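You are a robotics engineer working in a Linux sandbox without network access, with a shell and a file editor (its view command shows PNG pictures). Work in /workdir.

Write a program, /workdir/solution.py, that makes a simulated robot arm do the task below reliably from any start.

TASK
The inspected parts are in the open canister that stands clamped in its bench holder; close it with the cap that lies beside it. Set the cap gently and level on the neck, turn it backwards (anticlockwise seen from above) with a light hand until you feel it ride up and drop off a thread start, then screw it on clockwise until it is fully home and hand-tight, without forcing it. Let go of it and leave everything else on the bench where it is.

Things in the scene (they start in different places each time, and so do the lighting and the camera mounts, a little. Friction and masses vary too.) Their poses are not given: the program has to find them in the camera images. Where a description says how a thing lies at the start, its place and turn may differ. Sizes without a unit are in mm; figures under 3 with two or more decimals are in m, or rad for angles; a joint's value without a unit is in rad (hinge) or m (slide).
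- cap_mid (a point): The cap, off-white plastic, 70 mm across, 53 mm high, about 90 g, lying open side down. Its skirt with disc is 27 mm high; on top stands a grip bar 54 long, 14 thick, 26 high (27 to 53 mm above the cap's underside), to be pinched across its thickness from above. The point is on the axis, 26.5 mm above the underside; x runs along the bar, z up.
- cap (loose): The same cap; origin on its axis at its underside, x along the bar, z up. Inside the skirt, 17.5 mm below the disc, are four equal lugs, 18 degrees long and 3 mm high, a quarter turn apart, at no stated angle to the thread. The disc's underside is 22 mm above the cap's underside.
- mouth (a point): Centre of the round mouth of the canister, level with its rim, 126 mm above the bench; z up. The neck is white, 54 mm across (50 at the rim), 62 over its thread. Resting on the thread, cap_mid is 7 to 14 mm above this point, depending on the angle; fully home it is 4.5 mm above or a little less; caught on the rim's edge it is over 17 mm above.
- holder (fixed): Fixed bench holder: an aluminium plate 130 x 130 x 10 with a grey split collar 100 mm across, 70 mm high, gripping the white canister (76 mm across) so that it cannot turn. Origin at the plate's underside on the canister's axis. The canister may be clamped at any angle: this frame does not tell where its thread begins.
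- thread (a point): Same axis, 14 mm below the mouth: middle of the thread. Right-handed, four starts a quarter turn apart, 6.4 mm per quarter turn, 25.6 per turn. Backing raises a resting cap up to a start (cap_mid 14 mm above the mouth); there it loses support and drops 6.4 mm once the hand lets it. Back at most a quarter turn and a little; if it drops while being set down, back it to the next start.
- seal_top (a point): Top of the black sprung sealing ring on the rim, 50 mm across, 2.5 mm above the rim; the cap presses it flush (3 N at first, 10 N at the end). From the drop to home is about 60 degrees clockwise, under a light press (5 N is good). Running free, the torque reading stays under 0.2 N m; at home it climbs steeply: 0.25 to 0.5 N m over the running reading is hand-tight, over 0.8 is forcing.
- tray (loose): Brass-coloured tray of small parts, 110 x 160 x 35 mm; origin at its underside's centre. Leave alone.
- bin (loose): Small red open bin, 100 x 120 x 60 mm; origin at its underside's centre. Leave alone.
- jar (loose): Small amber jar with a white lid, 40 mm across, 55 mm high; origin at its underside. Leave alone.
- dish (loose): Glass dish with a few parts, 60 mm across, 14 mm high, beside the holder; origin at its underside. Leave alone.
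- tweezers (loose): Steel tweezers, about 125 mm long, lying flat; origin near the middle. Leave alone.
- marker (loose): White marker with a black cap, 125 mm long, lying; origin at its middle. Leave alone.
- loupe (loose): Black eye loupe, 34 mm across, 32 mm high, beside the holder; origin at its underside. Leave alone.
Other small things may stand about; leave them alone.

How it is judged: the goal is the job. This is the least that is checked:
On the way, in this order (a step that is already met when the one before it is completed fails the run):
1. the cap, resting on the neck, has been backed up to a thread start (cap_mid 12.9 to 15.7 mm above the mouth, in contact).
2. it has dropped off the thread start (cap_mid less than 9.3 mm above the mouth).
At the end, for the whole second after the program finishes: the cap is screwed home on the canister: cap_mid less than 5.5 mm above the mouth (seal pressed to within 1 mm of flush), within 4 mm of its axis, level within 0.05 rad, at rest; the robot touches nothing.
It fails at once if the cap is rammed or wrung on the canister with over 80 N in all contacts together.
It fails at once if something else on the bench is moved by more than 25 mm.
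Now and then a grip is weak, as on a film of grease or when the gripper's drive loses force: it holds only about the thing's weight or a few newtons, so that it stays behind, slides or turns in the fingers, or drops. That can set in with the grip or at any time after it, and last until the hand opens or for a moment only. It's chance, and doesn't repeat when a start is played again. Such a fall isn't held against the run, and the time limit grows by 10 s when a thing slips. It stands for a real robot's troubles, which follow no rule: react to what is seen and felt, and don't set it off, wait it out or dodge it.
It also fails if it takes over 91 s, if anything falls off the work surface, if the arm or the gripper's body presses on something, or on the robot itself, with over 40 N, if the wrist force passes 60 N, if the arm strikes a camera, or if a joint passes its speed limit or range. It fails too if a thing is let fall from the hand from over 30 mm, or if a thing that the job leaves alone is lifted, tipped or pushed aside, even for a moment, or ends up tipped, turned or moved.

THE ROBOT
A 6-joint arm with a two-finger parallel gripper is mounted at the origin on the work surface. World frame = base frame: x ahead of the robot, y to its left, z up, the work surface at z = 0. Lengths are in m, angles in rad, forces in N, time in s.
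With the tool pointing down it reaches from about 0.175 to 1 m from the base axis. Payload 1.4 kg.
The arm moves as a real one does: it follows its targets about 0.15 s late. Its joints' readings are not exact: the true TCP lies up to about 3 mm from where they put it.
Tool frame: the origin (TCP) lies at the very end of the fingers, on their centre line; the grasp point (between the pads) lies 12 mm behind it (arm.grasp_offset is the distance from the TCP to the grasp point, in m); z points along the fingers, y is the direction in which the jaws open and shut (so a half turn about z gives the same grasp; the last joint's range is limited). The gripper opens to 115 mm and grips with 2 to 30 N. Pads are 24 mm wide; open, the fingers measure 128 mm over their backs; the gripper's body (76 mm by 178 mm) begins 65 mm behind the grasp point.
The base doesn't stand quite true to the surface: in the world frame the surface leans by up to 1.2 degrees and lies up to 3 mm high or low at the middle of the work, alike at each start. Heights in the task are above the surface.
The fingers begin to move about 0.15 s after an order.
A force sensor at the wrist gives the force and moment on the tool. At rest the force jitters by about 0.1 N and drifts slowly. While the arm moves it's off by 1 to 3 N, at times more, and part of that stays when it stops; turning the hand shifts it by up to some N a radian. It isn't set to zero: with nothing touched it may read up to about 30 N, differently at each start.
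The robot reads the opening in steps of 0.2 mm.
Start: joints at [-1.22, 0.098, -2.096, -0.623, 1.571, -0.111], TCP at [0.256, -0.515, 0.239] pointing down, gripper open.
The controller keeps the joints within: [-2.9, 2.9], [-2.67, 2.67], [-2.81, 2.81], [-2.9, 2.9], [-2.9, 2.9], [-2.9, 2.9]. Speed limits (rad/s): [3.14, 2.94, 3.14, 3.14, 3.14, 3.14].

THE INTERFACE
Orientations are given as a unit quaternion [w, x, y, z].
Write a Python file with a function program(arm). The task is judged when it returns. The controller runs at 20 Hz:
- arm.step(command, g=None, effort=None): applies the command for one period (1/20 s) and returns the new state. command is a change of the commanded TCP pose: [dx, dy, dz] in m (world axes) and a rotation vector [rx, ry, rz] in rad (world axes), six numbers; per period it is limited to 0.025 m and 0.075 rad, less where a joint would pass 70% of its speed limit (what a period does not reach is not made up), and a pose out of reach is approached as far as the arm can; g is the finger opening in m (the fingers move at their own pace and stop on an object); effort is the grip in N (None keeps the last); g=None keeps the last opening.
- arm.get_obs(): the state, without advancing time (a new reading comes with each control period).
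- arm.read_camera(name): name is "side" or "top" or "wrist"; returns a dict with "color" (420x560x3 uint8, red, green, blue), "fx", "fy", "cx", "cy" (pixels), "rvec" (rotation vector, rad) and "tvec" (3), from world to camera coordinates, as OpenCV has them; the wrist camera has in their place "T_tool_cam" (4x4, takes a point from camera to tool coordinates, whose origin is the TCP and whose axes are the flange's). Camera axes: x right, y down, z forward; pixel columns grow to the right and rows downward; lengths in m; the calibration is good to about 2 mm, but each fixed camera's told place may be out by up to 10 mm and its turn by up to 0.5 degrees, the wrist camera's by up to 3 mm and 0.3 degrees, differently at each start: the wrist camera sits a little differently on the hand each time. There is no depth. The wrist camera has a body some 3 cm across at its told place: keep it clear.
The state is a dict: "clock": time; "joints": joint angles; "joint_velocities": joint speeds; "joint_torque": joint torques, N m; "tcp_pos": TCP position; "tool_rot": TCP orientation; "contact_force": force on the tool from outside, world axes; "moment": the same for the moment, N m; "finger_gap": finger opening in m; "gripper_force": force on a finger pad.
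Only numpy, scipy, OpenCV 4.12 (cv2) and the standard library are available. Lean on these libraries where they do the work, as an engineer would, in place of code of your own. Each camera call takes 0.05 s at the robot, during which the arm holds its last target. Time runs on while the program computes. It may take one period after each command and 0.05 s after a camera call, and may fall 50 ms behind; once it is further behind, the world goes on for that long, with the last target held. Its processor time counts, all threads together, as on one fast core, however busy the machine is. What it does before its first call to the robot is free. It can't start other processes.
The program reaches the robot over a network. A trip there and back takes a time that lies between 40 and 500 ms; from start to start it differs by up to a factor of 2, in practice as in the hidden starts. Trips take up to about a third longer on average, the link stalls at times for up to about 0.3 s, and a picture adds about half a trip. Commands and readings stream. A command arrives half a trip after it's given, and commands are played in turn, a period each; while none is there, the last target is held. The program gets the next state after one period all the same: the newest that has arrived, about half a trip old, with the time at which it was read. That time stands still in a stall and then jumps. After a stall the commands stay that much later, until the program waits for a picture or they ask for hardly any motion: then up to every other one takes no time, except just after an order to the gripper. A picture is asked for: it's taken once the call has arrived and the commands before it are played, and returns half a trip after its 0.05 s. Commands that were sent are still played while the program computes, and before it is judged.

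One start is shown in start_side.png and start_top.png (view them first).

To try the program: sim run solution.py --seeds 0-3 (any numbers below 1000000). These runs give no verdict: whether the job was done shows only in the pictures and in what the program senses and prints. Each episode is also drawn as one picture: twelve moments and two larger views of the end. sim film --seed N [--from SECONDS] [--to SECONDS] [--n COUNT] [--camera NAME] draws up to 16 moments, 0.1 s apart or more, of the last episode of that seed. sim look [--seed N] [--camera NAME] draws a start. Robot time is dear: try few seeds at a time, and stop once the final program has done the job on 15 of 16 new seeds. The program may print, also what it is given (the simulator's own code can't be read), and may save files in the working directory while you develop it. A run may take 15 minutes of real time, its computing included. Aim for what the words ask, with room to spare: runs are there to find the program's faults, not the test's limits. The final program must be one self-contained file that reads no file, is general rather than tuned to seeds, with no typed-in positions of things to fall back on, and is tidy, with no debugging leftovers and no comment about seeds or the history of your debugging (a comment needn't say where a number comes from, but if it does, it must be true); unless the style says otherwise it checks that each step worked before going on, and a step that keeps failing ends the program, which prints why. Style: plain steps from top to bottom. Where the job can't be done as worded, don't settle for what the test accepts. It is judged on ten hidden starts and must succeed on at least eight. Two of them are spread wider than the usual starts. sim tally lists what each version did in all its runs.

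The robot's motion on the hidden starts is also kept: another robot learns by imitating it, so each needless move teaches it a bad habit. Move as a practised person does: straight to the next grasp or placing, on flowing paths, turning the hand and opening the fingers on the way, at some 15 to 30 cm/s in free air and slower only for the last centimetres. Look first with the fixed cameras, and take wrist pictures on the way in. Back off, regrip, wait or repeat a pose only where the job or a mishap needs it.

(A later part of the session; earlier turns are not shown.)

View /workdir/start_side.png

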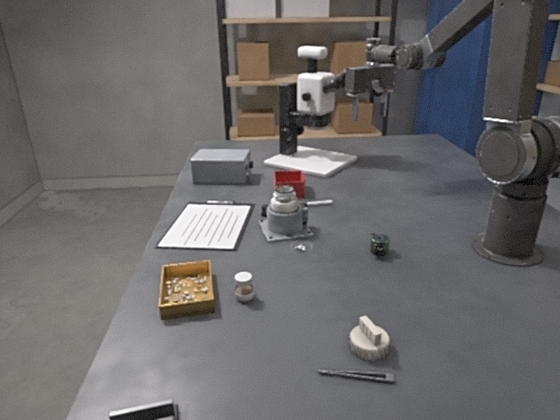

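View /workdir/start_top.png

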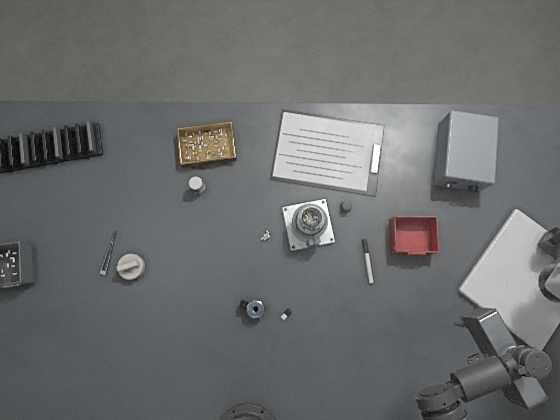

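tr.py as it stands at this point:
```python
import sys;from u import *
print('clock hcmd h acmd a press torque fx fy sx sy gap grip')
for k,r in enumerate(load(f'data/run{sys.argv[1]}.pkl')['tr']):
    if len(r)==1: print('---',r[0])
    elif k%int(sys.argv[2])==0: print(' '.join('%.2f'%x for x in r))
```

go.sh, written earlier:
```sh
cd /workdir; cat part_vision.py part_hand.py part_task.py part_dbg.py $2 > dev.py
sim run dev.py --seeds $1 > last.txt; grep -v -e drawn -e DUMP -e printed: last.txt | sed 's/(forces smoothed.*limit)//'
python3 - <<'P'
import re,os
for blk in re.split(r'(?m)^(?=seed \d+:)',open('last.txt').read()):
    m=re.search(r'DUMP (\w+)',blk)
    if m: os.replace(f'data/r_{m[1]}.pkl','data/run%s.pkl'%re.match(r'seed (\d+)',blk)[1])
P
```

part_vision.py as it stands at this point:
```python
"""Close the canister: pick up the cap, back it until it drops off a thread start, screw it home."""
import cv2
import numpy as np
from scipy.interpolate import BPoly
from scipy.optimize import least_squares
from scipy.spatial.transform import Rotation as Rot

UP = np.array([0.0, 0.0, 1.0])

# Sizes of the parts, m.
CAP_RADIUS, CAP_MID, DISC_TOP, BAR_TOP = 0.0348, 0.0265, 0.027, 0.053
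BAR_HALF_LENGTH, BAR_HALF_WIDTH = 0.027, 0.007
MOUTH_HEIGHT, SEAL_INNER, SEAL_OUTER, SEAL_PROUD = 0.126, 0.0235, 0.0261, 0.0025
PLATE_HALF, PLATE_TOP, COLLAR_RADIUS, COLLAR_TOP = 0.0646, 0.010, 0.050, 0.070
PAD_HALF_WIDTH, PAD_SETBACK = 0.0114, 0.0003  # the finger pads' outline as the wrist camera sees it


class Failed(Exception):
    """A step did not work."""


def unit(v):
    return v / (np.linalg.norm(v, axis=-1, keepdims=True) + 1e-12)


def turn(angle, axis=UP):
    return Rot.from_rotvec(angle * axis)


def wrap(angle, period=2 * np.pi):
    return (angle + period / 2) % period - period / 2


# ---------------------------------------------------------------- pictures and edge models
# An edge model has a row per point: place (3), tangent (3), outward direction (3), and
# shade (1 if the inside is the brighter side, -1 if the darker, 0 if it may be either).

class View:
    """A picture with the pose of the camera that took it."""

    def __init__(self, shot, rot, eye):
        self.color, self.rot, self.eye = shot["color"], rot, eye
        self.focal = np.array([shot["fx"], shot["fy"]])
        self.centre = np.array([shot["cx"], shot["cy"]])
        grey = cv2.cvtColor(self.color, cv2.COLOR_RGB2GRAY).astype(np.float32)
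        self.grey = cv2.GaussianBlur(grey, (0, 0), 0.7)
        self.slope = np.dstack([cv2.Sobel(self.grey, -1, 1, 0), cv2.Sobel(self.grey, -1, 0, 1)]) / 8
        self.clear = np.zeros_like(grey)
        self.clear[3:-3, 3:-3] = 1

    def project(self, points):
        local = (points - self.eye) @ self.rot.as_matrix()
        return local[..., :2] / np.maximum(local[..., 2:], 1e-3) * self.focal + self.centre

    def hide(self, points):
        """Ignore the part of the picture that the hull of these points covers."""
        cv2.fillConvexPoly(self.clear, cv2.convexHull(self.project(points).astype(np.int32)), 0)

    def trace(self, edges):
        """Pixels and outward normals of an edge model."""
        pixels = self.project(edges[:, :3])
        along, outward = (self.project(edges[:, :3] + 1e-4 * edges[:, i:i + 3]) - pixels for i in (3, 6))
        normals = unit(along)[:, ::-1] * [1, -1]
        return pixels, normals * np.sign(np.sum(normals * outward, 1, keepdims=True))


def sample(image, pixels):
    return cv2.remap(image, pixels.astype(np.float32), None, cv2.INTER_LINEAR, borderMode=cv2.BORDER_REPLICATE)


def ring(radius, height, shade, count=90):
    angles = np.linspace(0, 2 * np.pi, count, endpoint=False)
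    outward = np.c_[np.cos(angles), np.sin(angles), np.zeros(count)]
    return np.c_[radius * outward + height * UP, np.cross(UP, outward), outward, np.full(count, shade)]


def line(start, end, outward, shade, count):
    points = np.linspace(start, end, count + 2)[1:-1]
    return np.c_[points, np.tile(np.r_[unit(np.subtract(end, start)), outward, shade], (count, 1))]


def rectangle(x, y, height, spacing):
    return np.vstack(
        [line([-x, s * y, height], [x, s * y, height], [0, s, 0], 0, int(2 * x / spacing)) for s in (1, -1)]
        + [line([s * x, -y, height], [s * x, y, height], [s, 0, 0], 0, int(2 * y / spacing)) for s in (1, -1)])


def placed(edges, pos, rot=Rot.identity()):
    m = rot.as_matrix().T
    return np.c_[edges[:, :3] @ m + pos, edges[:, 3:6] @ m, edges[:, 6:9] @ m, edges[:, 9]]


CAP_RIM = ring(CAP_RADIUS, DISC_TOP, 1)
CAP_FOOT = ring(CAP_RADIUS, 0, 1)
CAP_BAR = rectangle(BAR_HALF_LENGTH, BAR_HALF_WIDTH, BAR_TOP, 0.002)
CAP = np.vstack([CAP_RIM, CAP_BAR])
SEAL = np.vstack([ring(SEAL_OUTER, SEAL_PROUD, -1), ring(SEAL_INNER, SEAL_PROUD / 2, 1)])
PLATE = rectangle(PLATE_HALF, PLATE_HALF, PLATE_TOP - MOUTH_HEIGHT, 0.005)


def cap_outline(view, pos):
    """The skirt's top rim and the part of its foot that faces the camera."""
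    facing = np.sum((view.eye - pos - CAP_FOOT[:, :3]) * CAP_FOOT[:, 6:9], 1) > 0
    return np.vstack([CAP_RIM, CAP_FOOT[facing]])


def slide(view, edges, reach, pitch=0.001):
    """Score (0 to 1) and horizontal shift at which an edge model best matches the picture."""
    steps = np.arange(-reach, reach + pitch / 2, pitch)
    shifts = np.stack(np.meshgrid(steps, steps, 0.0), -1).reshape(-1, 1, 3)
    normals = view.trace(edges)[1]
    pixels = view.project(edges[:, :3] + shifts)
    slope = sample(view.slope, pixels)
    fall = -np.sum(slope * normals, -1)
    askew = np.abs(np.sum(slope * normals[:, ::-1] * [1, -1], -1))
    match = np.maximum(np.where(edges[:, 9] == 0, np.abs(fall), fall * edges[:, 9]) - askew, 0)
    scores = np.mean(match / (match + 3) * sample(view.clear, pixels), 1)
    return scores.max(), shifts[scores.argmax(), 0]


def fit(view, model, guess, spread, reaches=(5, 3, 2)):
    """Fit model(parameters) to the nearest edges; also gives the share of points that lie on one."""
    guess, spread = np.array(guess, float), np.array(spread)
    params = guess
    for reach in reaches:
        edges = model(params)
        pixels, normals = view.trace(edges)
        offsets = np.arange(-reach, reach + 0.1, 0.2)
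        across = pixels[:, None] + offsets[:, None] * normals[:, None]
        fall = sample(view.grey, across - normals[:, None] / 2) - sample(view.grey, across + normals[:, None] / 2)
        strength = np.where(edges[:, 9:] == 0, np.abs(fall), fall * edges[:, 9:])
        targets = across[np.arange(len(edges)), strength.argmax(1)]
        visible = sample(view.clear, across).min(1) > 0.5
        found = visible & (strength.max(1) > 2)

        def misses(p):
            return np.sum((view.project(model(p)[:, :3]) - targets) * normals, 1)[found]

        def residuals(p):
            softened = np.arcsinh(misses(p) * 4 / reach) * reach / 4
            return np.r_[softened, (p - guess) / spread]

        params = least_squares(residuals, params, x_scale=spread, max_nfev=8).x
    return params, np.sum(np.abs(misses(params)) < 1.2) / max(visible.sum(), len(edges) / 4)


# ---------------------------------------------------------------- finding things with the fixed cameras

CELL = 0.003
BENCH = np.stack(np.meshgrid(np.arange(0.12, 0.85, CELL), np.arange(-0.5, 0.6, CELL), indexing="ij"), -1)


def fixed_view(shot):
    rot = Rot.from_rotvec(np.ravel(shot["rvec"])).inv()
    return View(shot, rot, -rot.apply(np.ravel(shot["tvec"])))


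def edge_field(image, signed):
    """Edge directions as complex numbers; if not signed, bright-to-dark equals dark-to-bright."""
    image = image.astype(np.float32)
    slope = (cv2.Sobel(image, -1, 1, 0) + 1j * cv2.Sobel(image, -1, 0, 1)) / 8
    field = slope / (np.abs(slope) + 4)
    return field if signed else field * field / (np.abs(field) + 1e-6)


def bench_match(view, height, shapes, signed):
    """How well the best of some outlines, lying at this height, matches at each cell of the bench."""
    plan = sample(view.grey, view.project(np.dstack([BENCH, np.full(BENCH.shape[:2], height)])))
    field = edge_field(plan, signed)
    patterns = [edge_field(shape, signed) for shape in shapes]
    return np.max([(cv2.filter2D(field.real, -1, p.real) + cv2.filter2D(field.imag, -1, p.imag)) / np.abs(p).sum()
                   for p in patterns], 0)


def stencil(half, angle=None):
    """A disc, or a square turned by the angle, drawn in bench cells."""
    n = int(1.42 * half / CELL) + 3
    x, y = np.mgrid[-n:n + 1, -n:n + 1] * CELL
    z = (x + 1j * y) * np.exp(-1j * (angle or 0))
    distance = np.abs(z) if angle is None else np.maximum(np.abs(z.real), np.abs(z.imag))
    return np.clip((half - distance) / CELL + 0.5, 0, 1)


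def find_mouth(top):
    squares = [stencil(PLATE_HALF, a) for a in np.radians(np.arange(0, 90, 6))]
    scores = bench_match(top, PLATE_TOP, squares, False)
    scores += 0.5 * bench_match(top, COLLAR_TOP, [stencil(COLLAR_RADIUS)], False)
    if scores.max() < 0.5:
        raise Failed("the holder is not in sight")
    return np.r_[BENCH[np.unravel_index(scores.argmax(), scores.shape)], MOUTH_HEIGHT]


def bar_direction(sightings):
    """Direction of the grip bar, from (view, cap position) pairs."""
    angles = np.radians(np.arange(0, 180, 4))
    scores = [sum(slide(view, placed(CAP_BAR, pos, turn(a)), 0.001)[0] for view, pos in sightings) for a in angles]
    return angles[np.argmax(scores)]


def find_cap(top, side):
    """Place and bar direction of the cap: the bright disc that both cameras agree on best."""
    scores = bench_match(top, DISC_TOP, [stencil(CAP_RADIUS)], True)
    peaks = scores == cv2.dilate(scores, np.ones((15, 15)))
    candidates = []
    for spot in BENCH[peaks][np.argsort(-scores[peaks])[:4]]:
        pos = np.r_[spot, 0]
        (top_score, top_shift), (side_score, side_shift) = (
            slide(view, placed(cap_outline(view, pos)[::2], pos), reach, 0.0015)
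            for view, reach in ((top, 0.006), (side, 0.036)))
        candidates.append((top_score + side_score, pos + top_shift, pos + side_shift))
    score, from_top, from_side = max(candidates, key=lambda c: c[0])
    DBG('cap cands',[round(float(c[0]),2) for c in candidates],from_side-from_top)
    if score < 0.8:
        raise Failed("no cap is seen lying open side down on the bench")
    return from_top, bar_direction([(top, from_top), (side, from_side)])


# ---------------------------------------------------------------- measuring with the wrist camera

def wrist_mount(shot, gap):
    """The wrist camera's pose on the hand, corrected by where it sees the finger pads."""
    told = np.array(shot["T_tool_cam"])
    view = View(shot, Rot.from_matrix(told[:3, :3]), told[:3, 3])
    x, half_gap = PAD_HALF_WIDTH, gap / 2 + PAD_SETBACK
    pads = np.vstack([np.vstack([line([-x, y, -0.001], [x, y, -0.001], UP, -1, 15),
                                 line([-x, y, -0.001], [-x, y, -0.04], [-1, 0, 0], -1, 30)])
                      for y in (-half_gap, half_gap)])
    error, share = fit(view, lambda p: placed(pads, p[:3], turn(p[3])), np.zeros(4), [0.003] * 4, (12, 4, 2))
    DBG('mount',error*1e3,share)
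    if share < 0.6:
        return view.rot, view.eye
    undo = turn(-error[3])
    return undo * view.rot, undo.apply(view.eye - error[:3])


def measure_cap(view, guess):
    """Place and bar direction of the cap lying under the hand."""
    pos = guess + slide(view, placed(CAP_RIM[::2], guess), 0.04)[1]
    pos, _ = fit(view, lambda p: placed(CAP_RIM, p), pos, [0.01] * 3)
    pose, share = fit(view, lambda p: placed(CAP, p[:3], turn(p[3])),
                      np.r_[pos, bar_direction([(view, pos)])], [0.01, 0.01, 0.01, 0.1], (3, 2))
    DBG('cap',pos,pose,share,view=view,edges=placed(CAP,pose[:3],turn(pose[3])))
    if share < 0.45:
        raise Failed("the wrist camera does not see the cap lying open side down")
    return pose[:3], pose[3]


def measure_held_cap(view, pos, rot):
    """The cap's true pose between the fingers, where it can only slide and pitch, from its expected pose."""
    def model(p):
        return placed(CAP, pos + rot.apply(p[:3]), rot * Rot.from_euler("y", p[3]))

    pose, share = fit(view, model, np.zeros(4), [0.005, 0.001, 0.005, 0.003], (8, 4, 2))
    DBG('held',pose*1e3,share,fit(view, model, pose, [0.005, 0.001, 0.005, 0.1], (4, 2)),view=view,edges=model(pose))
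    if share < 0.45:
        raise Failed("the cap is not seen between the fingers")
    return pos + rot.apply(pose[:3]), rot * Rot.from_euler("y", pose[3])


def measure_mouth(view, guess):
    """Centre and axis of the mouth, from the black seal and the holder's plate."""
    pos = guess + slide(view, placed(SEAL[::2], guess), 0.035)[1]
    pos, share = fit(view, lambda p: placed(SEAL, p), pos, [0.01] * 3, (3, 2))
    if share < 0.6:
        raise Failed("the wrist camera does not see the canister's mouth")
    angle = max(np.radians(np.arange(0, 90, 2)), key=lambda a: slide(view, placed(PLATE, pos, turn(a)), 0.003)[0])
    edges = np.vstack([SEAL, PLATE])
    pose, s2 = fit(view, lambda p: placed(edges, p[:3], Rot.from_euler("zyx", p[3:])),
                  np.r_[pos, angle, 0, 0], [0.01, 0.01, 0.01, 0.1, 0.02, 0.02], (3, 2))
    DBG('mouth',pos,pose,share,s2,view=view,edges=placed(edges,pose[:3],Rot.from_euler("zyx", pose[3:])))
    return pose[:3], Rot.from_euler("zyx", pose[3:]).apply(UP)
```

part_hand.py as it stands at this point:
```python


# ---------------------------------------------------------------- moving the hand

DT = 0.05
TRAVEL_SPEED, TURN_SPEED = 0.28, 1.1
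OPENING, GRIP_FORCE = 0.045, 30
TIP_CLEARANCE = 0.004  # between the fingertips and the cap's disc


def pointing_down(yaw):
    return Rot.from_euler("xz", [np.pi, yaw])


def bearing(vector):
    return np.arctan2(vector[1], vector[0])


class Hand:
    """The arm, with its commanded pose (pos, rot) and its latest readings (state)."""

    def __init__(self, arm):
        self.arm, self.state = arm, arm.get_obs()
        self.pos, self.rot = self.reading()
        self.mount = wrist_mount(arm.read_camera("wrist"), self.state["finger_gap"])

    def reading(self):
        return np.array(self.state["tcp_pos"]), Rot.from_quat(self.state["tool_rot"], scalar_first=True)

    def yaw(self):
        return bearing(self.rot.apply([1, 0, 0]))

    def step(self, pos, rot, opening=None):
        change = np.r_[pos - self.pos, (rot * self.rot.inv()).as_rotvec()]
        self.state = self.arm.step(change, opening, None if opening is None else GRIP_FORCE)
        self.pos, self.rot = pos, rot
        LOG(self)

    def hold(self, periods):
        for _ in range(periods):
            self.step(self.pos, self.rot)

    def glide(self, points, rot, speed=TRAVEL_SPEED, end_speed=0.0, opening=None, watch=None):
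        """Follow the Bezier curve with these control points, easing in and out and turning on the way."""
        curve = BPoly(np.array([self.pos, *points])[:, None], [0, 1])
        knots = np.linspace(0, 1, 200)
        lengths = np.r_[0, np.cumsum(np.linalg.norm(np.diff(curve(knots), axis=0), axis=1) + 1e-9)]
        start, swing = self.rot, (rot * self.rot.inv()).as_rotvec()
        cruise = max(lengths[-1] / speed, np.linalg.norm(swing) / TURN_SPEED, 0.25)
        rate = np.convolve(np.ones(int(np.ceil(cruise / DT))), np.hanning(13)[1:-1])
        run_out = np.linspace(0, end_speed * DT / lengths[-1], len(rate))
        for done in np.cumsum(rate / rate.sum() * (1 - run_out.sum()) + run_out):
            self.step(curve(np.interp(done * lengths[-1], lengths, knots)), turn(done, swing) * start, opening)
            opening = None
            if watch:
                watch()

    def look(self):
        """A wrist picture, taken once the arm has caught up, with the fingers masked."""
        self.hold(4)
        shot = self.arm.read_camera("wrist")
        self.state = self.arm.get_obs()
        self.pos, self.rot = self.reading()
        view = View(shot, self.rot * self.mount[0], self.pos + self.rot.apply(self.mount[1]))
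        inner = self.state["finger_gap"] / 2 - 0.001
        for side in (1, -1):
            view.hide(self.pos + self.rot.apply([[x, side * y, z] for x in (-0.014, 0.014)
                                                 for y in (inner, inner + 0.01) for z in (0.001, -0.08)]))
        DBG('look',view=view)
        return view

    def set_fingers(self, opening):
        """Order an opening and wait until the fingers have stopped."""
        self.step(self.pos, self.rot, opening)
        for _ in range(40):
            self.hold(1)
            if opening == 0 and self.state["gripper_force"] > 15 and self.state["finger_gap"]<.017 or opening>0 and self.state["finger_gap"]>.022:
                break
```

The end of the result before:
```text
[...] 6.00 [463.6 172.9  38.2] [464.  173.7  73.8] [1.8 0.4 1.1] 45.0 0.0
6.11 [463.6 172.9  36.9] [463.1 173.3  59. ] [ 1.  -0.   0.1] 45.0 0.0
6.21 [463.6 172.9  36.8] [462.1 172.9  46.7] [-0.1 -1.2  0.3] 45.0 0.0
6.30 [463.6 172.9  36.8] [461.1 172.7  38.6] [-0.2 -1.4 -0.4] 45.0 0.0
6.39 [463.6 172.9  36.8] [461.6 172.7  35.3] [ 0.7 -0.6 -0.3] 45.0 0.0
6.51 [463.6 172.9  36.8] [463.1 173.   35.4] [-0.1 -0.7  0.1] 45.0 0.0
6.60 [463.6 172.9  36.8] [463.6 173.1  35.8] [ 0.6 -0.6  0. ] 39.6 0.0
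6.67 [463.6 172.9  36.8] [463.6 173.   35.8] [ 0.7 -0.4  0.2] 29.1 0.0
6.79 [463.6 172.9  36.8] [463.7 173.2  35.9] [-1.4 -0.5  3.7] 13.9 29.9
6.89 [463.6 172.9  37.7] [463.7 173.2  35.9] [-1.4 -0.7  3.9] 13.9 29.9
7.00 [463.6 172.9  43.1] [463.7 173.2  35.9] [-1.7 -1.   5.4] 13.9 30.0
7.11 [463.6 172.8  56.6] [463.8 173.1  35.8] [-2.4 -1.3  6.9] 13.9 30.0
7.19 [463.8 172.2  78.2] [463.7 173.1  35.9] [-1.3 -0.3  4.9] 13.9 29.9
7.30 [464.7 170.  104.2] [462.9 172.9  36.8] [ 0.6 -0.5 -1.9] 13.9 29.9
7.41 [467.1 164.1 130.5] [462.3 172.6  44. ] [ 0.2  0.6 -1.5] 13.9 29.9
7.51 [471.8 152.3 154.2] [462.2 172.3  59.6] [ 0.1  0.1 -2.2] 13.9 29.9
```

```bash
cd /workdir; python3 - <<'E'
s=open('part_vision.py').read()
s=s.replace('''    """A step did not work."""
''','''    """A step did not work."""


class Slipped(Failed):
    """The grip on the cap has given way."""
''')
a=s.index("def measure_held_cap");b=s.index("def measure_mouth")
s=s[:a]+'''def measure_held_cap(view, pos, rot):
    """The cap's pose between the fingers, where it can slide and pitch, given the pose it was gripped in."""
    def pose(p):
        pitch, pivot = Rot.from_euler("y", p[3]), (DISC_TOP + BAR_TOP) / 2 * UP
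        return pos + rot.apply(p[:3] + pivot - pitch.apply(pivot)), rot * pitch

    def model(p):
        return placed(CAP, *pose(p))

    slip, share = fit(view, model, np.zeros(4), [0.005, 0.001, 0.005, 0.003], (6, 4, 2))
    DBG('held',slip*1e3,share,view=view,edges=model(slip))
    if share < 0.58:
        trials = [np.array([0, 0, -sag, pitch]) for sag in np.arange(0, 0.021, 0.004)
                  for pitch in np.linspace(-0.3, 0.3, 7)]
        (_, shift), trial = max(((slide(view, model(p)[::2], 0.008), p) for p in trials), key=lambda t: t[0][0])
        wide_slip, wide_share = fit(view, model, trial + np.r_[rot.inv().apply(shift), 0], [0.005, 0.002, 0.005, 0.1])
        DBG('held wide',wide_slip*1e3,wide_share,view=view,edges=model(wide_slip))
        if wide_share > share + 0.1:
            slip = wide_slip
    held_pos, held_rot = pose(slip)
    return held_pos + rot.apply([HELD_CAP_BIAS, 0, 0]), held_rot


'''+s[b:]
s=s.replace("as the wrist camera sees it\n","as the wrist camera sees it\nHELD_CAP_BIAS = 0.0008  # a held cap is this much further towards the wrist camera than it looks\n")
open('part_vision.py','w').write(s)
E
cat > part_hand.py <<'E'


# ---------------------------------------------------------------- moving the hand

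DT = 0.05
TRAVEL_SPEED, NEAR_SPEED, TURN_SPEED = 0.29, 0.15, 1.1
WRIST_RANGE = 2.9
OPENING, GRIP_FORCE = 0.045, 30


def pointing_down(yaw):
    return Rot.from_euler("xz", [np.pi, yaw])


def bearing(vector):
    return np.arctan2(vector[1], vector[0])


def clip_angle(angle, reference, low, high):
    return reference + np.clip(wrap(angle - reference), low, high)


class Hand:
    """The arm, with its commanded pose (pos, rot) and its latest readings (state)."""

    def __init__(self, arm):
        self.arm, self.state = arm, arm.get_obs()
        self.pos, self.rot = self.reading()
        self.mount = wrist_mount(arm.read_camera("wrist"), self.state["finger_gap"])

    def reading(self):
        return np.array(self.state["tcp_pos"]), Rot.from_quat(self.state["tool_rot"], scalar_first=True)

    def wrench(self):
        return np.r_[self.state["contact_force"], self.state["moment"]]

    def yaw(self):
        return bearing(self.rot.apply([1, 0, 0]))

    def has_bar(self):
        return abs(self.state["finger_gap"] - 2 * BAR_HALF_WIDTH) < 0.002

    def grips_firmly(self):
        return self.has_bar() and self.state["gripper_force"] > GRIP_FORCE / 2

    def step(self, pos, rot, opening=None):
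        change = np.r_[pos - self.pos, (rot * self.rot.inv()).as_rotvec()]
        self.state = self.arm.step(change, opening, None if opening is None else GRIP_FORCE)
        self.pos, self.rot = pos, rot
        LOG(self)

    def wait(self, periods, until=lambda: False):
        """Hold still; tells whether the condition came true in time."""
        for _ in range(periods):
            self.step(self.pos, self.rot)
            if until():
                return True
        return False

    def glide(self, points, rot, speed=TRAVEL_SPEED, end_speed=0.0, opening=None, carrying=False):
        """Follow the Bezier curve with these control points, easing in and out and turning on the way."""
        curve = BPoly(np.array([self.pos, *points])[:, None], [0, 1])
        knots = np.linspace(0, 1, 200)
        lengths = np.r_[0, np.cumsum(np.linalg.norm(np.diff(curve(knots), axis=0), axis=1) + 1e-9)]
        start, swing = self.rot, (rot * self.rot.inv()).as_rotvec()
        if abs(swing[2]) > 2 and abs(self.state["joints"][5] - swing[2]) > WRIST_RANGE:
            swing -= 2 * np.pi * unit(swing)
        cruise = max(lengths[-1] / speed, np.linalg.norm(swing) / TURN_SPEED)
        rate = np.convolve(np.ones(int(np.ceil(cruise / DT))), np.hanning(15)[1:-1])
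        run_out = np.linspace(0, end_speed * DT / lengths[-1], len(rate))
        for done in np.cumsum(rate / rate.sum() * (1 - run_out.sum()) + run_out):
            self.step(curve(np.interp(done * lengths[-1], lengths, knots)), turn(done, swing) * start, opening)
            opening = None
            if carrying and self.state["finger_gap"] < BAR_HALF_WIDTH:
                raise Slipped("the cap slid out of the fingers")

    def look(self):
        """A wrist picture, taken once the arm has caught up, with the fingers masked."""
        self.wait(6)
        shot = self.arm.read_camera("wrist")
        self.state = self.arm.get_obs()
        pos, rot = self.reading()
        if np.linalg.norm(pos - self.pos) > 0.008 or (rot * self.rot.inv()).magnitude() > 0.04:
            self.pos, self.rot = pos, rot  # the controller has dropped part of a move
            DBG('RESYNC')
        view = View(shot, rot * self.mount[0], pos + rot.apply(self.mount[1]))
        inner = self.state["finger_gap"] / 2 - 0.001
        for side in (1, -1):
            view.hide(pos + rot.apply([[x, side * y, z] for x in (-0.014, 0.014)
                                       for y in (inner, inner + 0.01) for z in (0.001, -0.08)]))
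        DBG('look',view=view)
        return view

    def close(self):
        self.step(self.pos, self.rot, 0.0)
        if not self.wait(36, self.grips_firmly):
            raise Slipped("the fingers did not close firmly on the grip bar")

    def open(self):
        self.step(self.pos, self.rot, OPENING)
        if not self.wait(60, lambda: self.state["finger_gap"] > 2 * BAR_HALF_WIDTH + 0.003):
            raise Failed("the fingers did not open")
E
cat > part_task.py <<'E'


# ---------------------------------------------------------------- feeling the cap on the neck

LEAD = 0.0256 / (2 * np.pi)  # rise of the thread per radian
PRESS, TOUCH = 5.0, 2.2  # N: the light press, and the least force that counts as support
DROP = 0.006  # fall from a thread start
DROP_TO_HOME = np.radians(60)
# Heights of cap_mid above the mouth, with room for the error of measuring them.
CLEAR_OF_RIM, HIGHEST_REST, NEAR_START, LOWEST_REST = 0.029, 0.016, 0.0105, 0.0045


class Neck:
    """Moves the gripped cap along and about the canister's axis, giving way to sideways forces."""

    def __init__(self, hand, mouth, axis, cap_pos, cap_rot, unloaded):
        self.hand, self.mouth, self.axis, self.unloaded = hand, mouth, axis, unloaded
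        pos, rot = hand.reading()
        self.cap_in_hand = rot.inv().apply(cap_pos + cap_rot.apply(CAP_MID * UP) - pos)
        self.level = Rot.align_vectors(axis, cap_rot.apply(UP))[0] * rot
        self.shift, self.set_height, self.set_angle, self.stalled = np.zeros(3), CLEAR_OF_RIM, 0.0, 0
        self.feel()

    def start_from_hand(self):
        """Take over at the hand's present pose, for a cap that sits on the neck already."""
        self.level = self.hand.rot
        offset = self.hand.pos + self.level.apply(self.cap_in_hand) - self.mouth
        self.set_height = offset @ self.axis
        self.shift = offset - self.set_height * self.axis

    def hand_pose(self, height):
        rot = turn(self.set_angle, self.axis) * self.level
        return self.mouth + self.shift + height * self.axis - rot.apply(self.cap_in_hand), rot

    def feel(self):
        pos, rot = self.hand.reading()
        force, moment = np.split(self.hand.wrench() - self.unloaded, 2)
        self.height = (pos + rot.apply(self.cap_in_hand) - self.mouth) @ self.axis
        self.angle = (rot * self.level.inv()).as_rotvec() @ self.axis
        self.press, self.torque = force @ self.axis, moment @ self.axis
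        self.side_force = force - self.press * self.axis

    def move(self, rise_speed, turn_speed=0.0, give=0.0):
        """One period of motion; none while the link has stalled, as nothing is felt then."""
        if self.stalled < 2:
            self.set_height += rise_speed * DT
            self.set_angle += turn_speed * DT
            self.shift += unit(self.side_force) * np.clip(np.linalg.norm(self.side_force) - 1, 0, 3) * 0.0003 * DT
        clock = self.hand.state["clock"]
        self.hand.step(*self.hand_pose(self.set_height + give))
        self.stalled = self.stalled + 1 if self.hand.state["clock"] == clock else 0
        self.feel()
        TR(self.hand.state['clock'],(self.set_height+give)*1e3,self.height*1e3,np.degrees(self.set_angle),np.degrees(self.angle),self.press,self.torque,*self.side_force[:2],*self.shift[:2]*1e3,self.hand.state['finger_gap']*1e3,self.hand.state['gripper_force'])

    def follow_thread(self, turn_speed):
        """One period of turning along the thread's helix under the light press."""
        excess = self.press - PRESS
        self.move(LEAD * turn_speed + 0.00015 * np.clip(excess, -5, 3) + 0.0002 * max(excess - 10, 0),
                  turn_speed, give=0.00005 * np.clip(excess, -5, 10))
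        if not self.hand.grips_firmly():
            raise Slipped("the grip gave way while turning the cap")

    def lower(self, slow_below, floor):
        """Let the cap down until the thread carries it."""
        for _ in range(200):
            if self.press > TOUCH + 0.3 and self.height < HIGHEST_REST:
                self.set_height = self.height - 0.0002
                TR(-1)
                return
            if self.height < floor:
                raise Slipped("the cap slid in the fingers while being let down")
            speed = np.interp(self.set_height - slow_below, [0, 0.005], [0.002, 0.009])
            self.move(-speed * np.clip(1 - max(self.press - 1, 0) / 7, -0.3, 1))
        raise Failed("the cap is caught on the rim")


# ---------------------------------------------------------------- the steps of the job

HOVER, SURVEY_HEIGHT = 0.105, 0.24  # heights of the fingertips for seeing the cap, and the bench
GRIP_HEIGHT = DISC_TOP + 0.0035
ATTEMPTS = 4


def sits_on_neck(cap, mouth):
    return np.linalg.norm((cap - mouth)[:2]) < 0.006 and cap[2] + CAP_MID - mouth[2] < HIGHEST_REST


def grip_cap(hand, cap, bar, near_yaw):
    """Go over the cap, measure it and pinch its bar. Gives its place and the open hand's wrench."""
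    yaw = near_yaw + wrap(bar - near_yaw, np.pi)
    hover = cap + HOVER * UP
    hand.glide([np.r_[hover[:2], max(hover[2], hand.pos[2])], hover], pointing_down(yaw), opening=OPENING)
    cap, bar = measure_cap(hand.look(), cap)
    unloaded = hand.wrench()
    hand.glide([cap + 0.085 * UP, cap + 0.065 * UP, cap + GRIP_HEIGHT * UP],
               pointing_down(yaw + wrap(bar - yaw, np.pi)), NEAR_SPEED)
    hand.close()
    return cap, unloaded


def carry_to_canister(hand, mouth):
    """Lift the cap and bring it just short of the mouth, with the wrist camera leading."""
    yaw = clip_angle(hand.yaw(), bearing(mouth - hand.pos), -0.5, 0.5)
    yaw = clip_angle(yaw, bearing(mouth), -1.4, 0.4)  # leaves the wrist room for both turns
    stop = mouth + turn(yaw).apply([-0.065, 0, 0.06])
    lift = max(stop[2] - hand.pos[2], 0.06)
    hand.glide([hand.pos + 0.6 * lift * UP, hand.pos + 1.1 * lift * UP, np.r_[(hand.pos + stop)[:2] / 2, stop[2] + 0.01],
                stop], pointing_down(yaw), carrying=True)


def aim_at_neck(hand, mouth, grip_rot):
    """Measure the mouth and the held cap in one picture. Also tells whether the cap has slid in the grip."""
    view = hand.look()
    pos, rot = hand.reading()
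    gripped_pos = pos - GRIP_HEIGHT * UP
    without_fingers = view.clear.copy()
    view.hide(gripped_pos + np.vstack([CAP_RIM, CAP_FOOT])[:, :3] * [1.08, 1.08, 1])
    mouth, axis = measure_mouth(view, mouth)
    view.clear = without_fingers
    # The cap was gripped on the leaning bench, and keeps the part of that lean that lies along its bar.
    gripped_rot = rot * Rot.from_euler("XY", [np.pi, axis @ grip_rot.apply([1, 0, 0])])
    cap_pos, cap_rot = measure_held_cap(view, gripped_pos, gripped_rot)
    slid = np.linalg.norm(cap_pos - gripped_pos) > 0.005 or (cap_rot * gripped_rot.inv()).magnitude() > 0.06
    return Neck(hand, mouth, axis, cap_pos, cap_rot, hand.wrench()), slid


def set_on_neck(neck):
    way_in = [neck.hand_pose(CLEAR_OF_RIM + above)[0] for above in (0.026, 0.02, 0)]
    neck.hand.glide(way_in, neck.level, NEAR_SPEED, end_speed=0.009, carrying=True)
    neck.lower(HIGHEST_REST - 0.002, LOWEST_REST)
    DBG('set',neck.height,neck.shift*1e3)


def back_until_it_drops(neck):
    """Turn the cap backwards until it has ridden up and dropped. Gives the bar's direction at home."""
    limit = neck.set_angle + np.radians(125)
    while neck.set_angle < limit:
        first_angle = crest_angle = neck.angle
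        crest_height, speed, unsupported = neck.height, 0.0, 0
        while neck.set_angle < limit and unsupported < (3 if neck.height > NEAR_START else 16):
            speed = min(speed + 0.04, 0.35)
            neck.follow_thread(speed)
            unsupported += 1
            if neck.press > TOUCH and neck.height < HIGHEST_REST + 0.001:
                crest_angle, crest_height, unsupported = neck.angle, neck.height, 0
        TR(-2)
        neck.set_height = crest_height - 0.0012
        neck.lower(crest_height - DROP + 0.0015, LOWEST_REST)
        fall = crest_height + LEAD * (neck.angle - crest_angle) - neck.height
        DBG('drop: crest',crest_height,np.degrees([first_angle,crest_angle,neck.angle]).round(1),'fall',fall,'land',neck.height,neck.shift*1e3)
        if fall > 0.8 * DROP and crest_angle - first_angle > np.radians(4):
            return neck.hand.yaw() - (neck.set_angle - crest_angle) - DROP_TO_HOME
    raise Failed("the cap did not drop off a thread start")


def screw_home(neck, home_bar):
    """Turn the cap clockwise until the torque says it is hand-tight, and check that this is at home."""
    home = neck.set_angle - DROP_TO_HOME - wrap(neck.hand.yaw() - home_bar - DROP_TO_HOME, np.pi)
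    torques, running, speed = [], 0.12, 0.0
    while neck.torque < running + 0.33:
        if neck.set_angle < home - np.radians(35):
            raise Failed("the cap turns without getting tight")
        speed = min(speed + 0.04, np.interp(neck.set_angle - home, [0, 0.25], [0.1, 0.4]),
                    np.interp(neck.torque - running, [0.08, 0.15, 0.25], [0.4, 0.08, 0.04]))
        neck.follow_thread(-speed)
        if 0.1 < neck.angle - home < 0.8:
            torques.append(neck.torque)
            running = min(np.median(torques), 0.2)
    TR(-3)
    for _ in range(5):
        neck.follow_thread(0.0)
    DBG('home',neck.height,'past',np.degrees(home-neck.angle),'run',running,'tq',neck.torque,neck.shift*1e3)
    if neck.angle > home + np.radians(15):
        raise Failed("the cap got tight before it was home")
    if neck.torque < running + 0.25:
        raise Slipped("the tightening torque did not hold")


def let_go(hand):
    hand.open()
    hand.glide([hand.pos + 0.05 * UP], hand.rot, NEAR_SPEED)


def find_cap_again(hand, rest):
    """Look for a lost cap: under the hand, then with the fixed cameras, then with the arm out of their way."""
    view = hand.look()
    scores = bench_match(view, DISC_TOP, [stencil(CAP_RADIUS)], True)
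    DBG('again',float(scores.max()))
    with suppress(Failed):
        if scores.max() > 0.55:
            return measure_cap(view, np.r_[BENCH[np.unravel_index(scores.argmax(), scores.shape)], 0])
    with suppress(Failed):
        return find_cap(*fixed_views(hand.arm))
    aside = np.r_[(hand.pos + 3 * rest)[:2] / 4, rest[2]]
    hand.glide([np.r_[hand.pos[:2], rest[2]]] * 2 + [aside], hand.rot)
    hand.wait(4)
    return find_cap(*fixed_views(hand.arm))


def close_canister(arm):
    top, side = fixed_views(arm)
    hand = Hand(arm)
    rest = hand.pos
    mouth, axis = find_mouth(top), UP
    cap, bar = find_cap(top, side)
    holding, home_bar = False, None

    for attempt in range(1, ATTEMPTS + 1):
        try:
            # 1. Grip the cap, with the wrist kept clear of the ends of its range.
            if not holding:
                near_yaw = hand.yaw() if home_bar is not None else clip_angle(hand.yaw(), bearing(cap), -1.1, -0.8)
                cap, unloaded = grip_cap(hand, cap, bar, near_yaw)
                grip_rot = hand.rot

            # 2. Set it on the neck, unless it was gripped there after a slip.
            if sits_on_neck(cap, mouth):
                neck = Neck(hand, mouth, axis, cap, Rot.identity(), unloaded)
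                neck.start_from_hand()
                neck.lower(HIGHEST_REST, 0)
            else:
                holding, home_bar = True, None
                carry_to_canister(hand, mouth)
                neck, slid = aim_at_neck(hand, mouth, grip_rot)
                mouth, axis = neck.mouth, neck.axis
                set_on_neck(neck)
                holding = False
                if slid:
                    raise Slipped("the cap has slid in the fingers")

            # 3. Back it until it drops off a thread start.
            if home_bar is None:
                home_bar = back_until_it_drops(neck)

            # 4. Screw it home and let go.
            screw_home(neck, home_bar)
            let_go(hand)
            return

        except Failed as trouble:
            print(f"Attempt {attempt}: {trouble}.")
            if isinstance(trouble, Slipped):
                holding = False
            else:
                home_bar = None
            if not holding:
                cap, bar = recover(hand, mouth, rest)
    raise Failed(f"no success in {ATTEMPTS} attempts")


def program(arm):
    try:
        close_canister(arm)
        print("The cap is screwed home, hand-tight.")
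    except Failed as trouble:
        print(f"Stopped: {trouble}.")
E
python3 - <<'E'
s=open('part_task.py').read()
s=s.replace('''def close_canister''','''def release_and_locate(hand, mouth, rest):
    """Open the hand after a mishap, and give the cap's place and bar direction."""
    between_fingers = hand.state["finger_gap"] > BAR_HALF_WIDTH
    under_hand = hand.pos - GRIP_HEIGHT * UP
    let_go(hand)
    if between_fingers:
        return under_hand, hand.yaw()
    if np.linalg.norm((under_hand - mouth)[:2]) < 0.03:
        with suppress(Failed):
            return measure_cap(hand.look(), mouth + (NEAR_START - CAP_MID) * UP)
    return find_cap_again(hand, rest)


def close_canister''').replace("recover(hand","release_and_locate(hand").replace("HOVER, SURVEY_HEIGHT = 0.105, 0.24  # heights of the fingertips for seeing the cap, and the bench\nGRIP_HEIGHT = DISC_TOP + 0.0035","HOVER, GRIP_HEIGHT = 0.105, DISC_TOP + 0.0035  # fingertips above the cap's underside, to see it and to grip it")
open('part_task.py','w').write(s)
s=open('part_vision.py').read()
s=s.replace("import cv2\n","from contextlib import suppress\n\nimport cv2\n",1).replace('''def edge_field''','''def fixed_views(arm):
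    shots = [arm.read_camera(name) for name in ("top", "side")]
    return [fixed_view(shot) for shot in shots]


def edge_field''')
open('part_vision.py','w').write(s)
E
bash go.sh 0-3;python3 tr.py 0 4;
```

```text
seed 0: ran (33.45 s, 0.42 s of it while the program computed)
  peaks : {'wrist_N': 7.84, 'joint_speed': 0.34}
    0.0 mount [-1.1135  0.2714 -0.594  -5.8278] 0.9778
    0.0 cap cands [1.58, 0.65, 0.6, 0.7] [-0.0105 -0.0045  0.    ]
    4.8 cap [0.4626 0.1726 0.0061] [0.4628 0.1726 0.0051 1.0813] 0.7712
    9.0 mouth [ 0.5308 -0.0933  0.1256] [ 0.5307 -0.0934  0.1254  1.0815 -0.0054  0.024 ] 1.0 0.973
    9.0 held [-1.5204 -0.4954 -3.056  -1.2636] 0.7444
    14.2 set 0.0127 [-0.0077 -0.0155 -0.0004]
    17.0 drop: crest 0.0128 [-0.   1.7 11.2] fall 0.0063 land 0.0072 [-0.2994  0.0166 -0.0012]
    24.0 drop: crest 0.013 [ 11.2  99.5 110.5] fall 0.0057 land 0.0081 [-1.0696  0.3324  0.0021]
    30.4 home 0.0038 past 5.9197 run 0.0584 tq 0.4316 [-1.8608  0.0052 -0.01  ]
    The cap is screwed home, hand-tight.
seed 1: ran (32.64 s, 0.43 s of it while the program computed)
  peaks : {'wrist_N': 12.29, 'joint_speed': 0.3}
    0.0 mount [-0.7101 -2.6302 -0.0766 -3.4047] 0.9778
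    0.0 cap cands [1.41, 0.77, 0.96, 0.77] [ 0.003 -0.027  0.   ]
    5.3 cap [0.4354 0.3107 0.0061] [0.4352 0.3105 0.006  1.5146] 0.8228
    9.5 mouth [0.4294 0.0163 0.1276] [ 0.4294  0.0162  0.1272  0.4494 -0.0003  0.0235] 0.9611 0.9331
    9.5 held [-1.9748 -0.5188 -2.3718 -0.7949] 0.7727
    14.9 set 0.0126 [-0.0071  0.0092  0.0002]
    17.6 drop: crest 0.0126 [-0.   0.9 10.1] fall 0.0061 land 0.0071 [-0.3531 -0.0473 -0.0012]
    24.3 drop: crest 0.0125 [ 10.1  93.  104.5] fall 0.0058 land 0.0075 [-0.412   0.5897  0.0137]
    29.7 home 0.0033 past 5.0244 run 0.0357 tq 0.3924 [-0.1658  0.1482  0.0034]
    The cap is screwed home, hand-tight.
seed 2: ran (32.52 s, 0.47 s of it while the program computed)
  peaks : {'wrist_N': 12.25, 'joint_speed': 0.33}
    0.0 mount [-1.6928 -0.1512  0.8943 -0.7756] 0.9667
    0.0 cap cands [1.51, 0.71, 0.61, 0.83] [-0.0015  0.003   0.    ]
    4.7 cap [0.6502 0.1261 0.003 ] [0.6499 0.1258 0.0024 0.1215] 0.6828
    9.5 mouth [ 0.4368 -0.0545  0.1268] [ 0.4368 -0.0545  0.1262  1.1567  0.0028  0.0229] 1.0 0.9692
    9.5 held [-0.9887  0.2301 -0.9219  0.3893] 0.6429
    17.2 set 0.0077 [-0.0001 -0.     -0.    ]
    23.8 drop: crest 0.0128 [ 0.  81.3 93.4] fall 0.0057 land 0.008 [ 0.4027  0.0315 -0.0004]
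    29.5 home 0.0037 past 5.7218 run 0.0735 tq 0.4182 [0.0364 0.5797 0.0132]
    The cap is screwed home, hand-tight.
seed 3: ran (27.63 s, 0.46 s of it while the program computed)
  peaks : {'wrist_N': 8.52, 'joint_speed': 0.25}
    0.0 mount [ 0.7146 -0.5564 -0.9702 -4.1519] 0.9889
    0.0 cap cands [1.42, 0.9, 0.77, 0.99] [-0.0015 -0.0105  0.    ]
    4.9 cap [0.4614 0.2853 0.0075] [0.4612 0.2852 0.007  2.5896] 0.7533
    9.7 mouth [ 0.5022 -0.1931  0.1246] [ 0.5022 -0.1931  0.1242  0.0763 -0.0017  0.0253] 1.0 0.9728
    9.7 held [-1.1559  0.4738 -2.5287  0.6952] 0.6512
    15.4 set 0.0114 [-0.0155  0.0098  0.0002]
    19.6 drop: crest 0.0133 [-0.  32.8 42.2] fall 0.006 land 0.008 [-0.7027  0.0144 -0.0008]
    24.8 home 0.0041 past 4.3996 run 0.0992 tq 0.4496 [-0.2726  0.4835  0.0118]
    The cap is screwed home, hand-tight.
4 run
clock hcmd h acmd a press torque fx fy sx sy gap grip
10.72 28.55 42.32 0.00 -0.13 1.65 0.01 0.25 -0.92 0.00 0.00 13.86 29.84
10.93 26.79 29.93 0.00 0.00 -0.68 0.01 0.16 -0.30 -0.01 -0.02 13.86 29.84
11.13 24.99 29.37 0.00 0.02 -0.18 0.01 -0.05 -0.17 -0.01 -0.02 13.86 29.84
11.32 23.19 27.57 0.00 0.02 -0.25 0.01 -0.45 -0.30 -0.01 -0.02 13.86 29.84
11.53 21.39 25.25 0.00 0.02 -0.34 0.00 -0.12 -0.10 -0.01 -0.02 13.86 29.84
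11.70 19.59 23.72 0.00 0.02 -0.01 0.01 -0.09 -0.15 -0.01 -0.02 13.86 29.84
11.92 17.86 21.75 0.00 0.02 0.04 0.02 0.69 -0.02 -0.01 -0.02 13.86 29.84
12.12 16.53 20.11 0.00 0.01 -0.07 0.01 0.39 -0.04 -0.01 -0.02 13.86 29.84
12.32 15.53 18.36 0.00 -0.00 -0.31 0.02 0.17 0.33 -0.01 -0.02 13.86 29.84
12.53 14.79 16.98 0.00 -0.01 -0.14 0.02 0.06 0.53 -0.01 -0.02 13.86 29.84
12.72 14.23 16.02 0.00 -0.01 0.01 0.01 0.15 0.22 -0.01 -0.02 13.86 29.84
12.93 13.80 15.24 0.00 -0.01 -0.10 0.01 0.25 0.15 -0.01 -0.02 13.86 29.84
13.13 13.40 14.69 0.00 -0.01 0.16 0.02 0.28 0.14 -0.01 -0.02 13.86 29.84
13.30 13.00 14.31 0.00 -0.01 -0.26 0.02 0.38 -0.06 -0.01 -0.02 13.86 29.84
13.53 12.60 13.78 0.00 -0.02 -0.16 0.01 -0.03 0.39 -0.01 -0.02 13.86 29.84
13.70 12.20 13.41 0.00 -0.02 -0.07 0.01 0.08 0.04 -0.01 -0.02 13.86 29.84
13.93 11.80 13.01 0.00 -0.02 0.11 0.01 0.01 -0.03 -0.01 -0.02 13.86 29.84
14.13 11.42 12.78 0.00 -0.02 2.01 0.01 -0.98 0.39 -0.01 -0.02 13.86 29.85
--- -1
14.28 12.46 12.70 0.34 -0.01 4.09 -0.00 -2.09 0.07 -0.02 -0.01 13.86 29.86
14.48 12.83 12.60 2.41 -0.01 7.40 -0.01 -3.88 0.33 -0.14 -0.00 13.86 29.87
14.65 13.13 12.65 6.13 0.48 6.11 -0.08 -1.54 0.30 -0.29 0.01 13.86 29.86
14.88 13.15 12.96 10.14 3.05 1.06 -0.03 0.96 -0.25 -0.30 0.02 13.86 29.84
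--- -2
15.03 10.99 13.12 11.14 5.93 1.64 -0.02 0.69 -0.10 -0.30 0.02 13.86 29.84
15.22 10.05 12.97 11.14 9.63 0.98 -0.01 0.13 -0.24 -0.30 0.02 13.86 29.84
15.41 9.26 11.55 11.14 10.98 0.28 0.01 -0.07 -0.24 -0.30 0.02 13.86 29.84
15.62 8.66 10.32 11.14 11.16 -0.09 0.00 0.25 0.20 -0.30 0.02 13.86 29.84
15.83 8.22 9.70 11.14 11.17 -0.05 0.02 0.16 0.47 -0.30 0.02 13.86 29.84
16.03 7.82 9.07 11.14 11.17 -0.01 0.01 0.10 0.36 -0.30 0.02 13.86 29.84
16.21 7.42 8.65 11.14 11.17 -0.27 0.02 -0.04 0.15 -0.30 0.02 13.86 29.84
16.40 7.02 8.27 11.14 11.15 -0.00 0.01 -0.42 0.10 -0.30 0.02 13.86 29.84
16.62 6.62 7.83 11.14 11.15 -0.22 0.01 -0.08 0.34 -0.30 0.02 13.86 29.84
16.82 6.22 7.41 11.14 11.15 0.24 0.01 -0.07 0.38 -0.30 0.02 13.86 29.84
17.03 5.83 7.24 11.14 11.15 2.63 0.02 -1.21 0.35 -0.30 0.02 13.86 29.85
--- -1
17.18 7.04 7.14 11.83 11.15 5.60 0.00 -2.97 0.69 -0.33 0.03 13.86 29.87
17.38 7.43 7.10 14.35 11.18 7.56 -0.02 -3.94 0.88 -0.48 0.06 13.86 29.87
17.54 7.62 7.20 18.28 11.88 3.82 -0.09 -0.35 1.43 -0.59 0.10 13.86 29.85
17.77 7.64 7.56 22.29 14.91 1.11 -0.02 0.52 0.87 -0.58 0.13 13.86 29.84
17.96 7.86 7.80 26.30 18.37 2.80 -0.02 0.83 1.78 -0.56 0.15 13.86 29.84
18.18 8.08 8.06 30.31 22.86 2.09 -0.05 0.95 0.50 -0.52 0.19 13.86 29.84
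18.37 8.32 8.31 34.32 26.54 3.70 -0.05 1.42 0.95 -0.51 0.21 13.86 29.84
18.58 8.61 8.60 38.33 30.88 3.62 -0.07 0.83 1.95 -0.47 0.24 13.86 29.84
18.76 8.81 8.84 42.34 34.14 3.75 -0.07 0.89 1.62 -0.44 0.30 13.86 29.84
18.98 9.06 9.14 46.35 38.58 3.19 -0.08 1.03 1.42 -0.41 0.37 13.86 29.84
19.18 9.32 9.41 50.36 42.42 4.18 -0.07 0.32 2.21 -0.40 0.40 13.86 29.84
19.32 9.56 9.61 54.37 45.42 3.57 -0.09 0.44 1.59 -0.39 0.47 13.86 29.84
19.57 9.87 9.95 58.38 50.27 4.15 -0.09 0.69 1.99 -0.39 0.53 13.86 29.85
19.77 10.13 10.23 62.40 54.28 5.01 -0.12 -0.08 1.85 -0.38 0.61 13.86 29.85
19.98 10.41 10.53 66.41 58.62 4.97 -0.13 -0.30 1.57 -0.39 0.66 13.86 29.85
20.18 10.68 10.83 70.42 62.63 5.09 -0.15 -0.70 1.60 -0.40 0.71 13.86 29.85
20.36 10.95 11.08 74.43 66.13 4.46 -0.15 -1.50 1.27 -0.43 0.75 13.86 29.85
20.58 11.23 11.42 78.44 70.64 4.72 -0.15 -0.65 1.44 -0.46 0.81 13.86 29.85
20.78 11.47 11.70 82.45 74.65 5.21 -0.17 -2.14 1.09 -0.48 0.84 13.86 29.85
20.98 11.73 11.99 86.46 78.66 4.69 -0.16 -1.40 0.67 -0.54 0.87 13.86 29.85
21.18 12.11 12.27 90.47 82.67 5.20 -0.18 -1.37 1.11 -0.58 0.90 13.86 29.85
21.37 12.37 12.52 94.48 86.34 5.37 -0.18 -1.67 1.25 -0.61 0.93 13.86 29.85
21.57 12.62 12.79 98.49 90.52 4.28 -0.17 -1.61 1.64 -0.66 0.98 13.86 29.85
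21.75 12.87 12.97 102.50 94.03 4.41 -0.17 -1.07 1.54 -0.69 1.00 13.86 29.85
21.98 13.20 13.07 106.51 98.70 3.74 -0.15 -1.73 0.03 -0.70 1.02 13.86 29.85
22.15 13.15 12.58 110.52 102.05 -0.40 -0.06 -1.53 -1.34 -0.74 1.00 13.86 29.85
--- -2
22.15 11.17 12.58 110.52 102.05 -0.40 -0.06 -1.53 -1.34 -0.76 0.98 13.86 29.85
22.52 10.37 12.67 110.52 108.12 -0.39 -0.11 -0.98 -2.68 -0.79 0.91 13.86 29.86
22.71 9.54 12.82 110.52 110.03 0.03 -0.12 -1.71 -3.76 -0.85 0.77 13.86 29.86
22.93 8.92 11.81 110.52 110.48 1.30 -0.06 -1.08 -1.74 -0.91 0.64 13.86 29.86
23.10 8.47 10.75 110.52 110.52 0.88 -0.06 -1.23 -1.65 -0.96 0.58 13.86 29.85
23.33 8.07 9.87 110.52 110.53 0.77 -0.05 -0.93 -1.50 -0.99 0.53 13.86 29.85
23.53 7.67 9.28 110.52 110.54 0.70 -0.05 -0.67 -1.54 -1.02 0.48 13.86 29.85
23.73 7.27 8.61 110.52 110.55 1.11 -0.05 -0.71 -2.23 -1.04 0.43 13.86 29.86
23.93 6.87 8.16 110.52 110.54 1.37 -0.06 -0.56 -1.88 -1.06 0.36 13.86 29.85
--- -1
24.06 7.75 8.05 110.41 110.54 3.34 -0.07 -1.77 -0.91 -1.08 0.32 13.86 29.84
24.06 7.71 8.05 109.84 110.54 3.34 -0.07 -1.77 -0.91 -1.11 0.31 13.86 29.84
24.48 7.78 7.82 107.09 110.53 7.37 -0.10 -3.16 0.25 -1.21 0.31 13.86 29.95
24.68 7.51 7.83 102.50 109.98 6.99 0.01 -2.55 -0.50 -1.32 0.32 13.86 29.94
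24.88 7.07 7.73 97.92 107.14 4.40 -0.00 -1.54 -0.84 -1.41 0.27 13.86 29.94
25.06 6.77 7.45 93.33 103.35 4.49 0.01 -1.71 -1.03 -1.48 0.22 13.86 29.94
25.28 6.21 7.26 88.75 98.19 0.74 0.01 0.82 -0.06 -1.50 0.21 13.86 29.94
25.48 5.66 7.05 84.17 93.61 0.07 0.00 1.28 0.92 -1.50 0.21 13.86 29.94
25.68 5.24 6.65 79.58 89.21 1.75 0.01 -0.22 0.42 -1.48 0.22 13.86 29.94
25.78 4.95 6.51 75.00 86.72 3.13 0.02 -0.96 0.06 -1.49 0.22 13.86 29.94
26.07 4.88 6.08 72.71 80.13 5.28 0.03 -2.12 -1.46 -1.53 0.20 13.86 29.94
26.24 4.50 5.90 68.12 77.53 5.19 0.04 -2.79 -2.02 -1.61 0.13 13.86 29.94
26.46 4.22 5.62 63.54 73.84 5.16 0.04 -2.13 -1.99 -1.71 0.04 13.86 29.94
26.67 3.92 5.37 58.96 69.33 5.92 0.05 -2.20 -0.66 -1.80 -0.02 13.86 29.94
26.84 3.62 5.18 54.37 65.35 6.08 0.05 -3.71 -1.47 -1.91 -0.08 13.86 29.94
26.92 3.37 5.10 50.10 63.63 5.97 0.07 -2.30 -0.81 -2.01 -0.12 13.86 29.94
27.27 3.27 4.71 47.50 56.26 6.76 0.08 -1.65 -1.21 -2.07 -0.15 13.86 29.94
27.48 3.18 4.57 44.71 53.01 7.96 0.09 -2.35 -0.36 -2.12 -0.18 13.86 29.94
27.66 3.13 4.38 42.53 49.50 7.71 0.11 -1.57 -0.16 -2.17 -0.19 13.86 29.95
27.88 3.07 4.19 40.83 45.95 7.26 0.15 -1.03 -0.47 -2.19 -0.20 13.86 29.95
28.05 2.99 4.13 39.50 43.87 7.13 0.17 -0.42 -0.10 -2.20 -0.20 13.86 29.95
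28.25 2.92 4.06 38.35 41.89 5.74 0.18 -0.19 -0.18 -2.20 -0.20 13.86 29.96
28.42 2.91 4.01 37.32 40.57 6.83 0.22 0.05 0.16 -2.20 -0.20 13.86 29.97
28.65 2.91 3.97 36.88 39.09 6.19 0.24 1.29 0.30 -2.20 -0.20 13.86 29.97
28.87 2.87 3.93 36.16 38.17 6.23 0.26 0.76 0.69 -2.20 -0.20 13.86 29.98
29.07 2.85 3.91 35.47 37.34 5.65 0.29 2.33 0.64 -2.17 -0.19 13.86 29.99
29.28 2.88 3.86 34.91 36.66 6.78 0.30 1.07 0.88 -2.11 -0.16 13.86 29.99
29.45 2.90 3.84 34.38 36.09 6.64 0.32 1.68 1.04 -2.07 -0.14 13.86 30.00
29.68 2.90 3.81 33.92 35.36 6.44 0.35 1.24 1.08 -2.03 -0.10 13.86 30.00
29.85 2.92 3.80 33.46 34.88 6.07 0.36 1.88 1.39 -1.99 -0.07 13.86 30.01
30.08 2.90 3.79 33.00 34.29 6.19 0.39 1.93 0.87 -1.93 -0.03 13.86 30.02
--- -3
30.15 2.93 3.78 32.89 34.14 6.36 0.40 1.64 0.86 -1.89 -0.01 13.86 30.02
```

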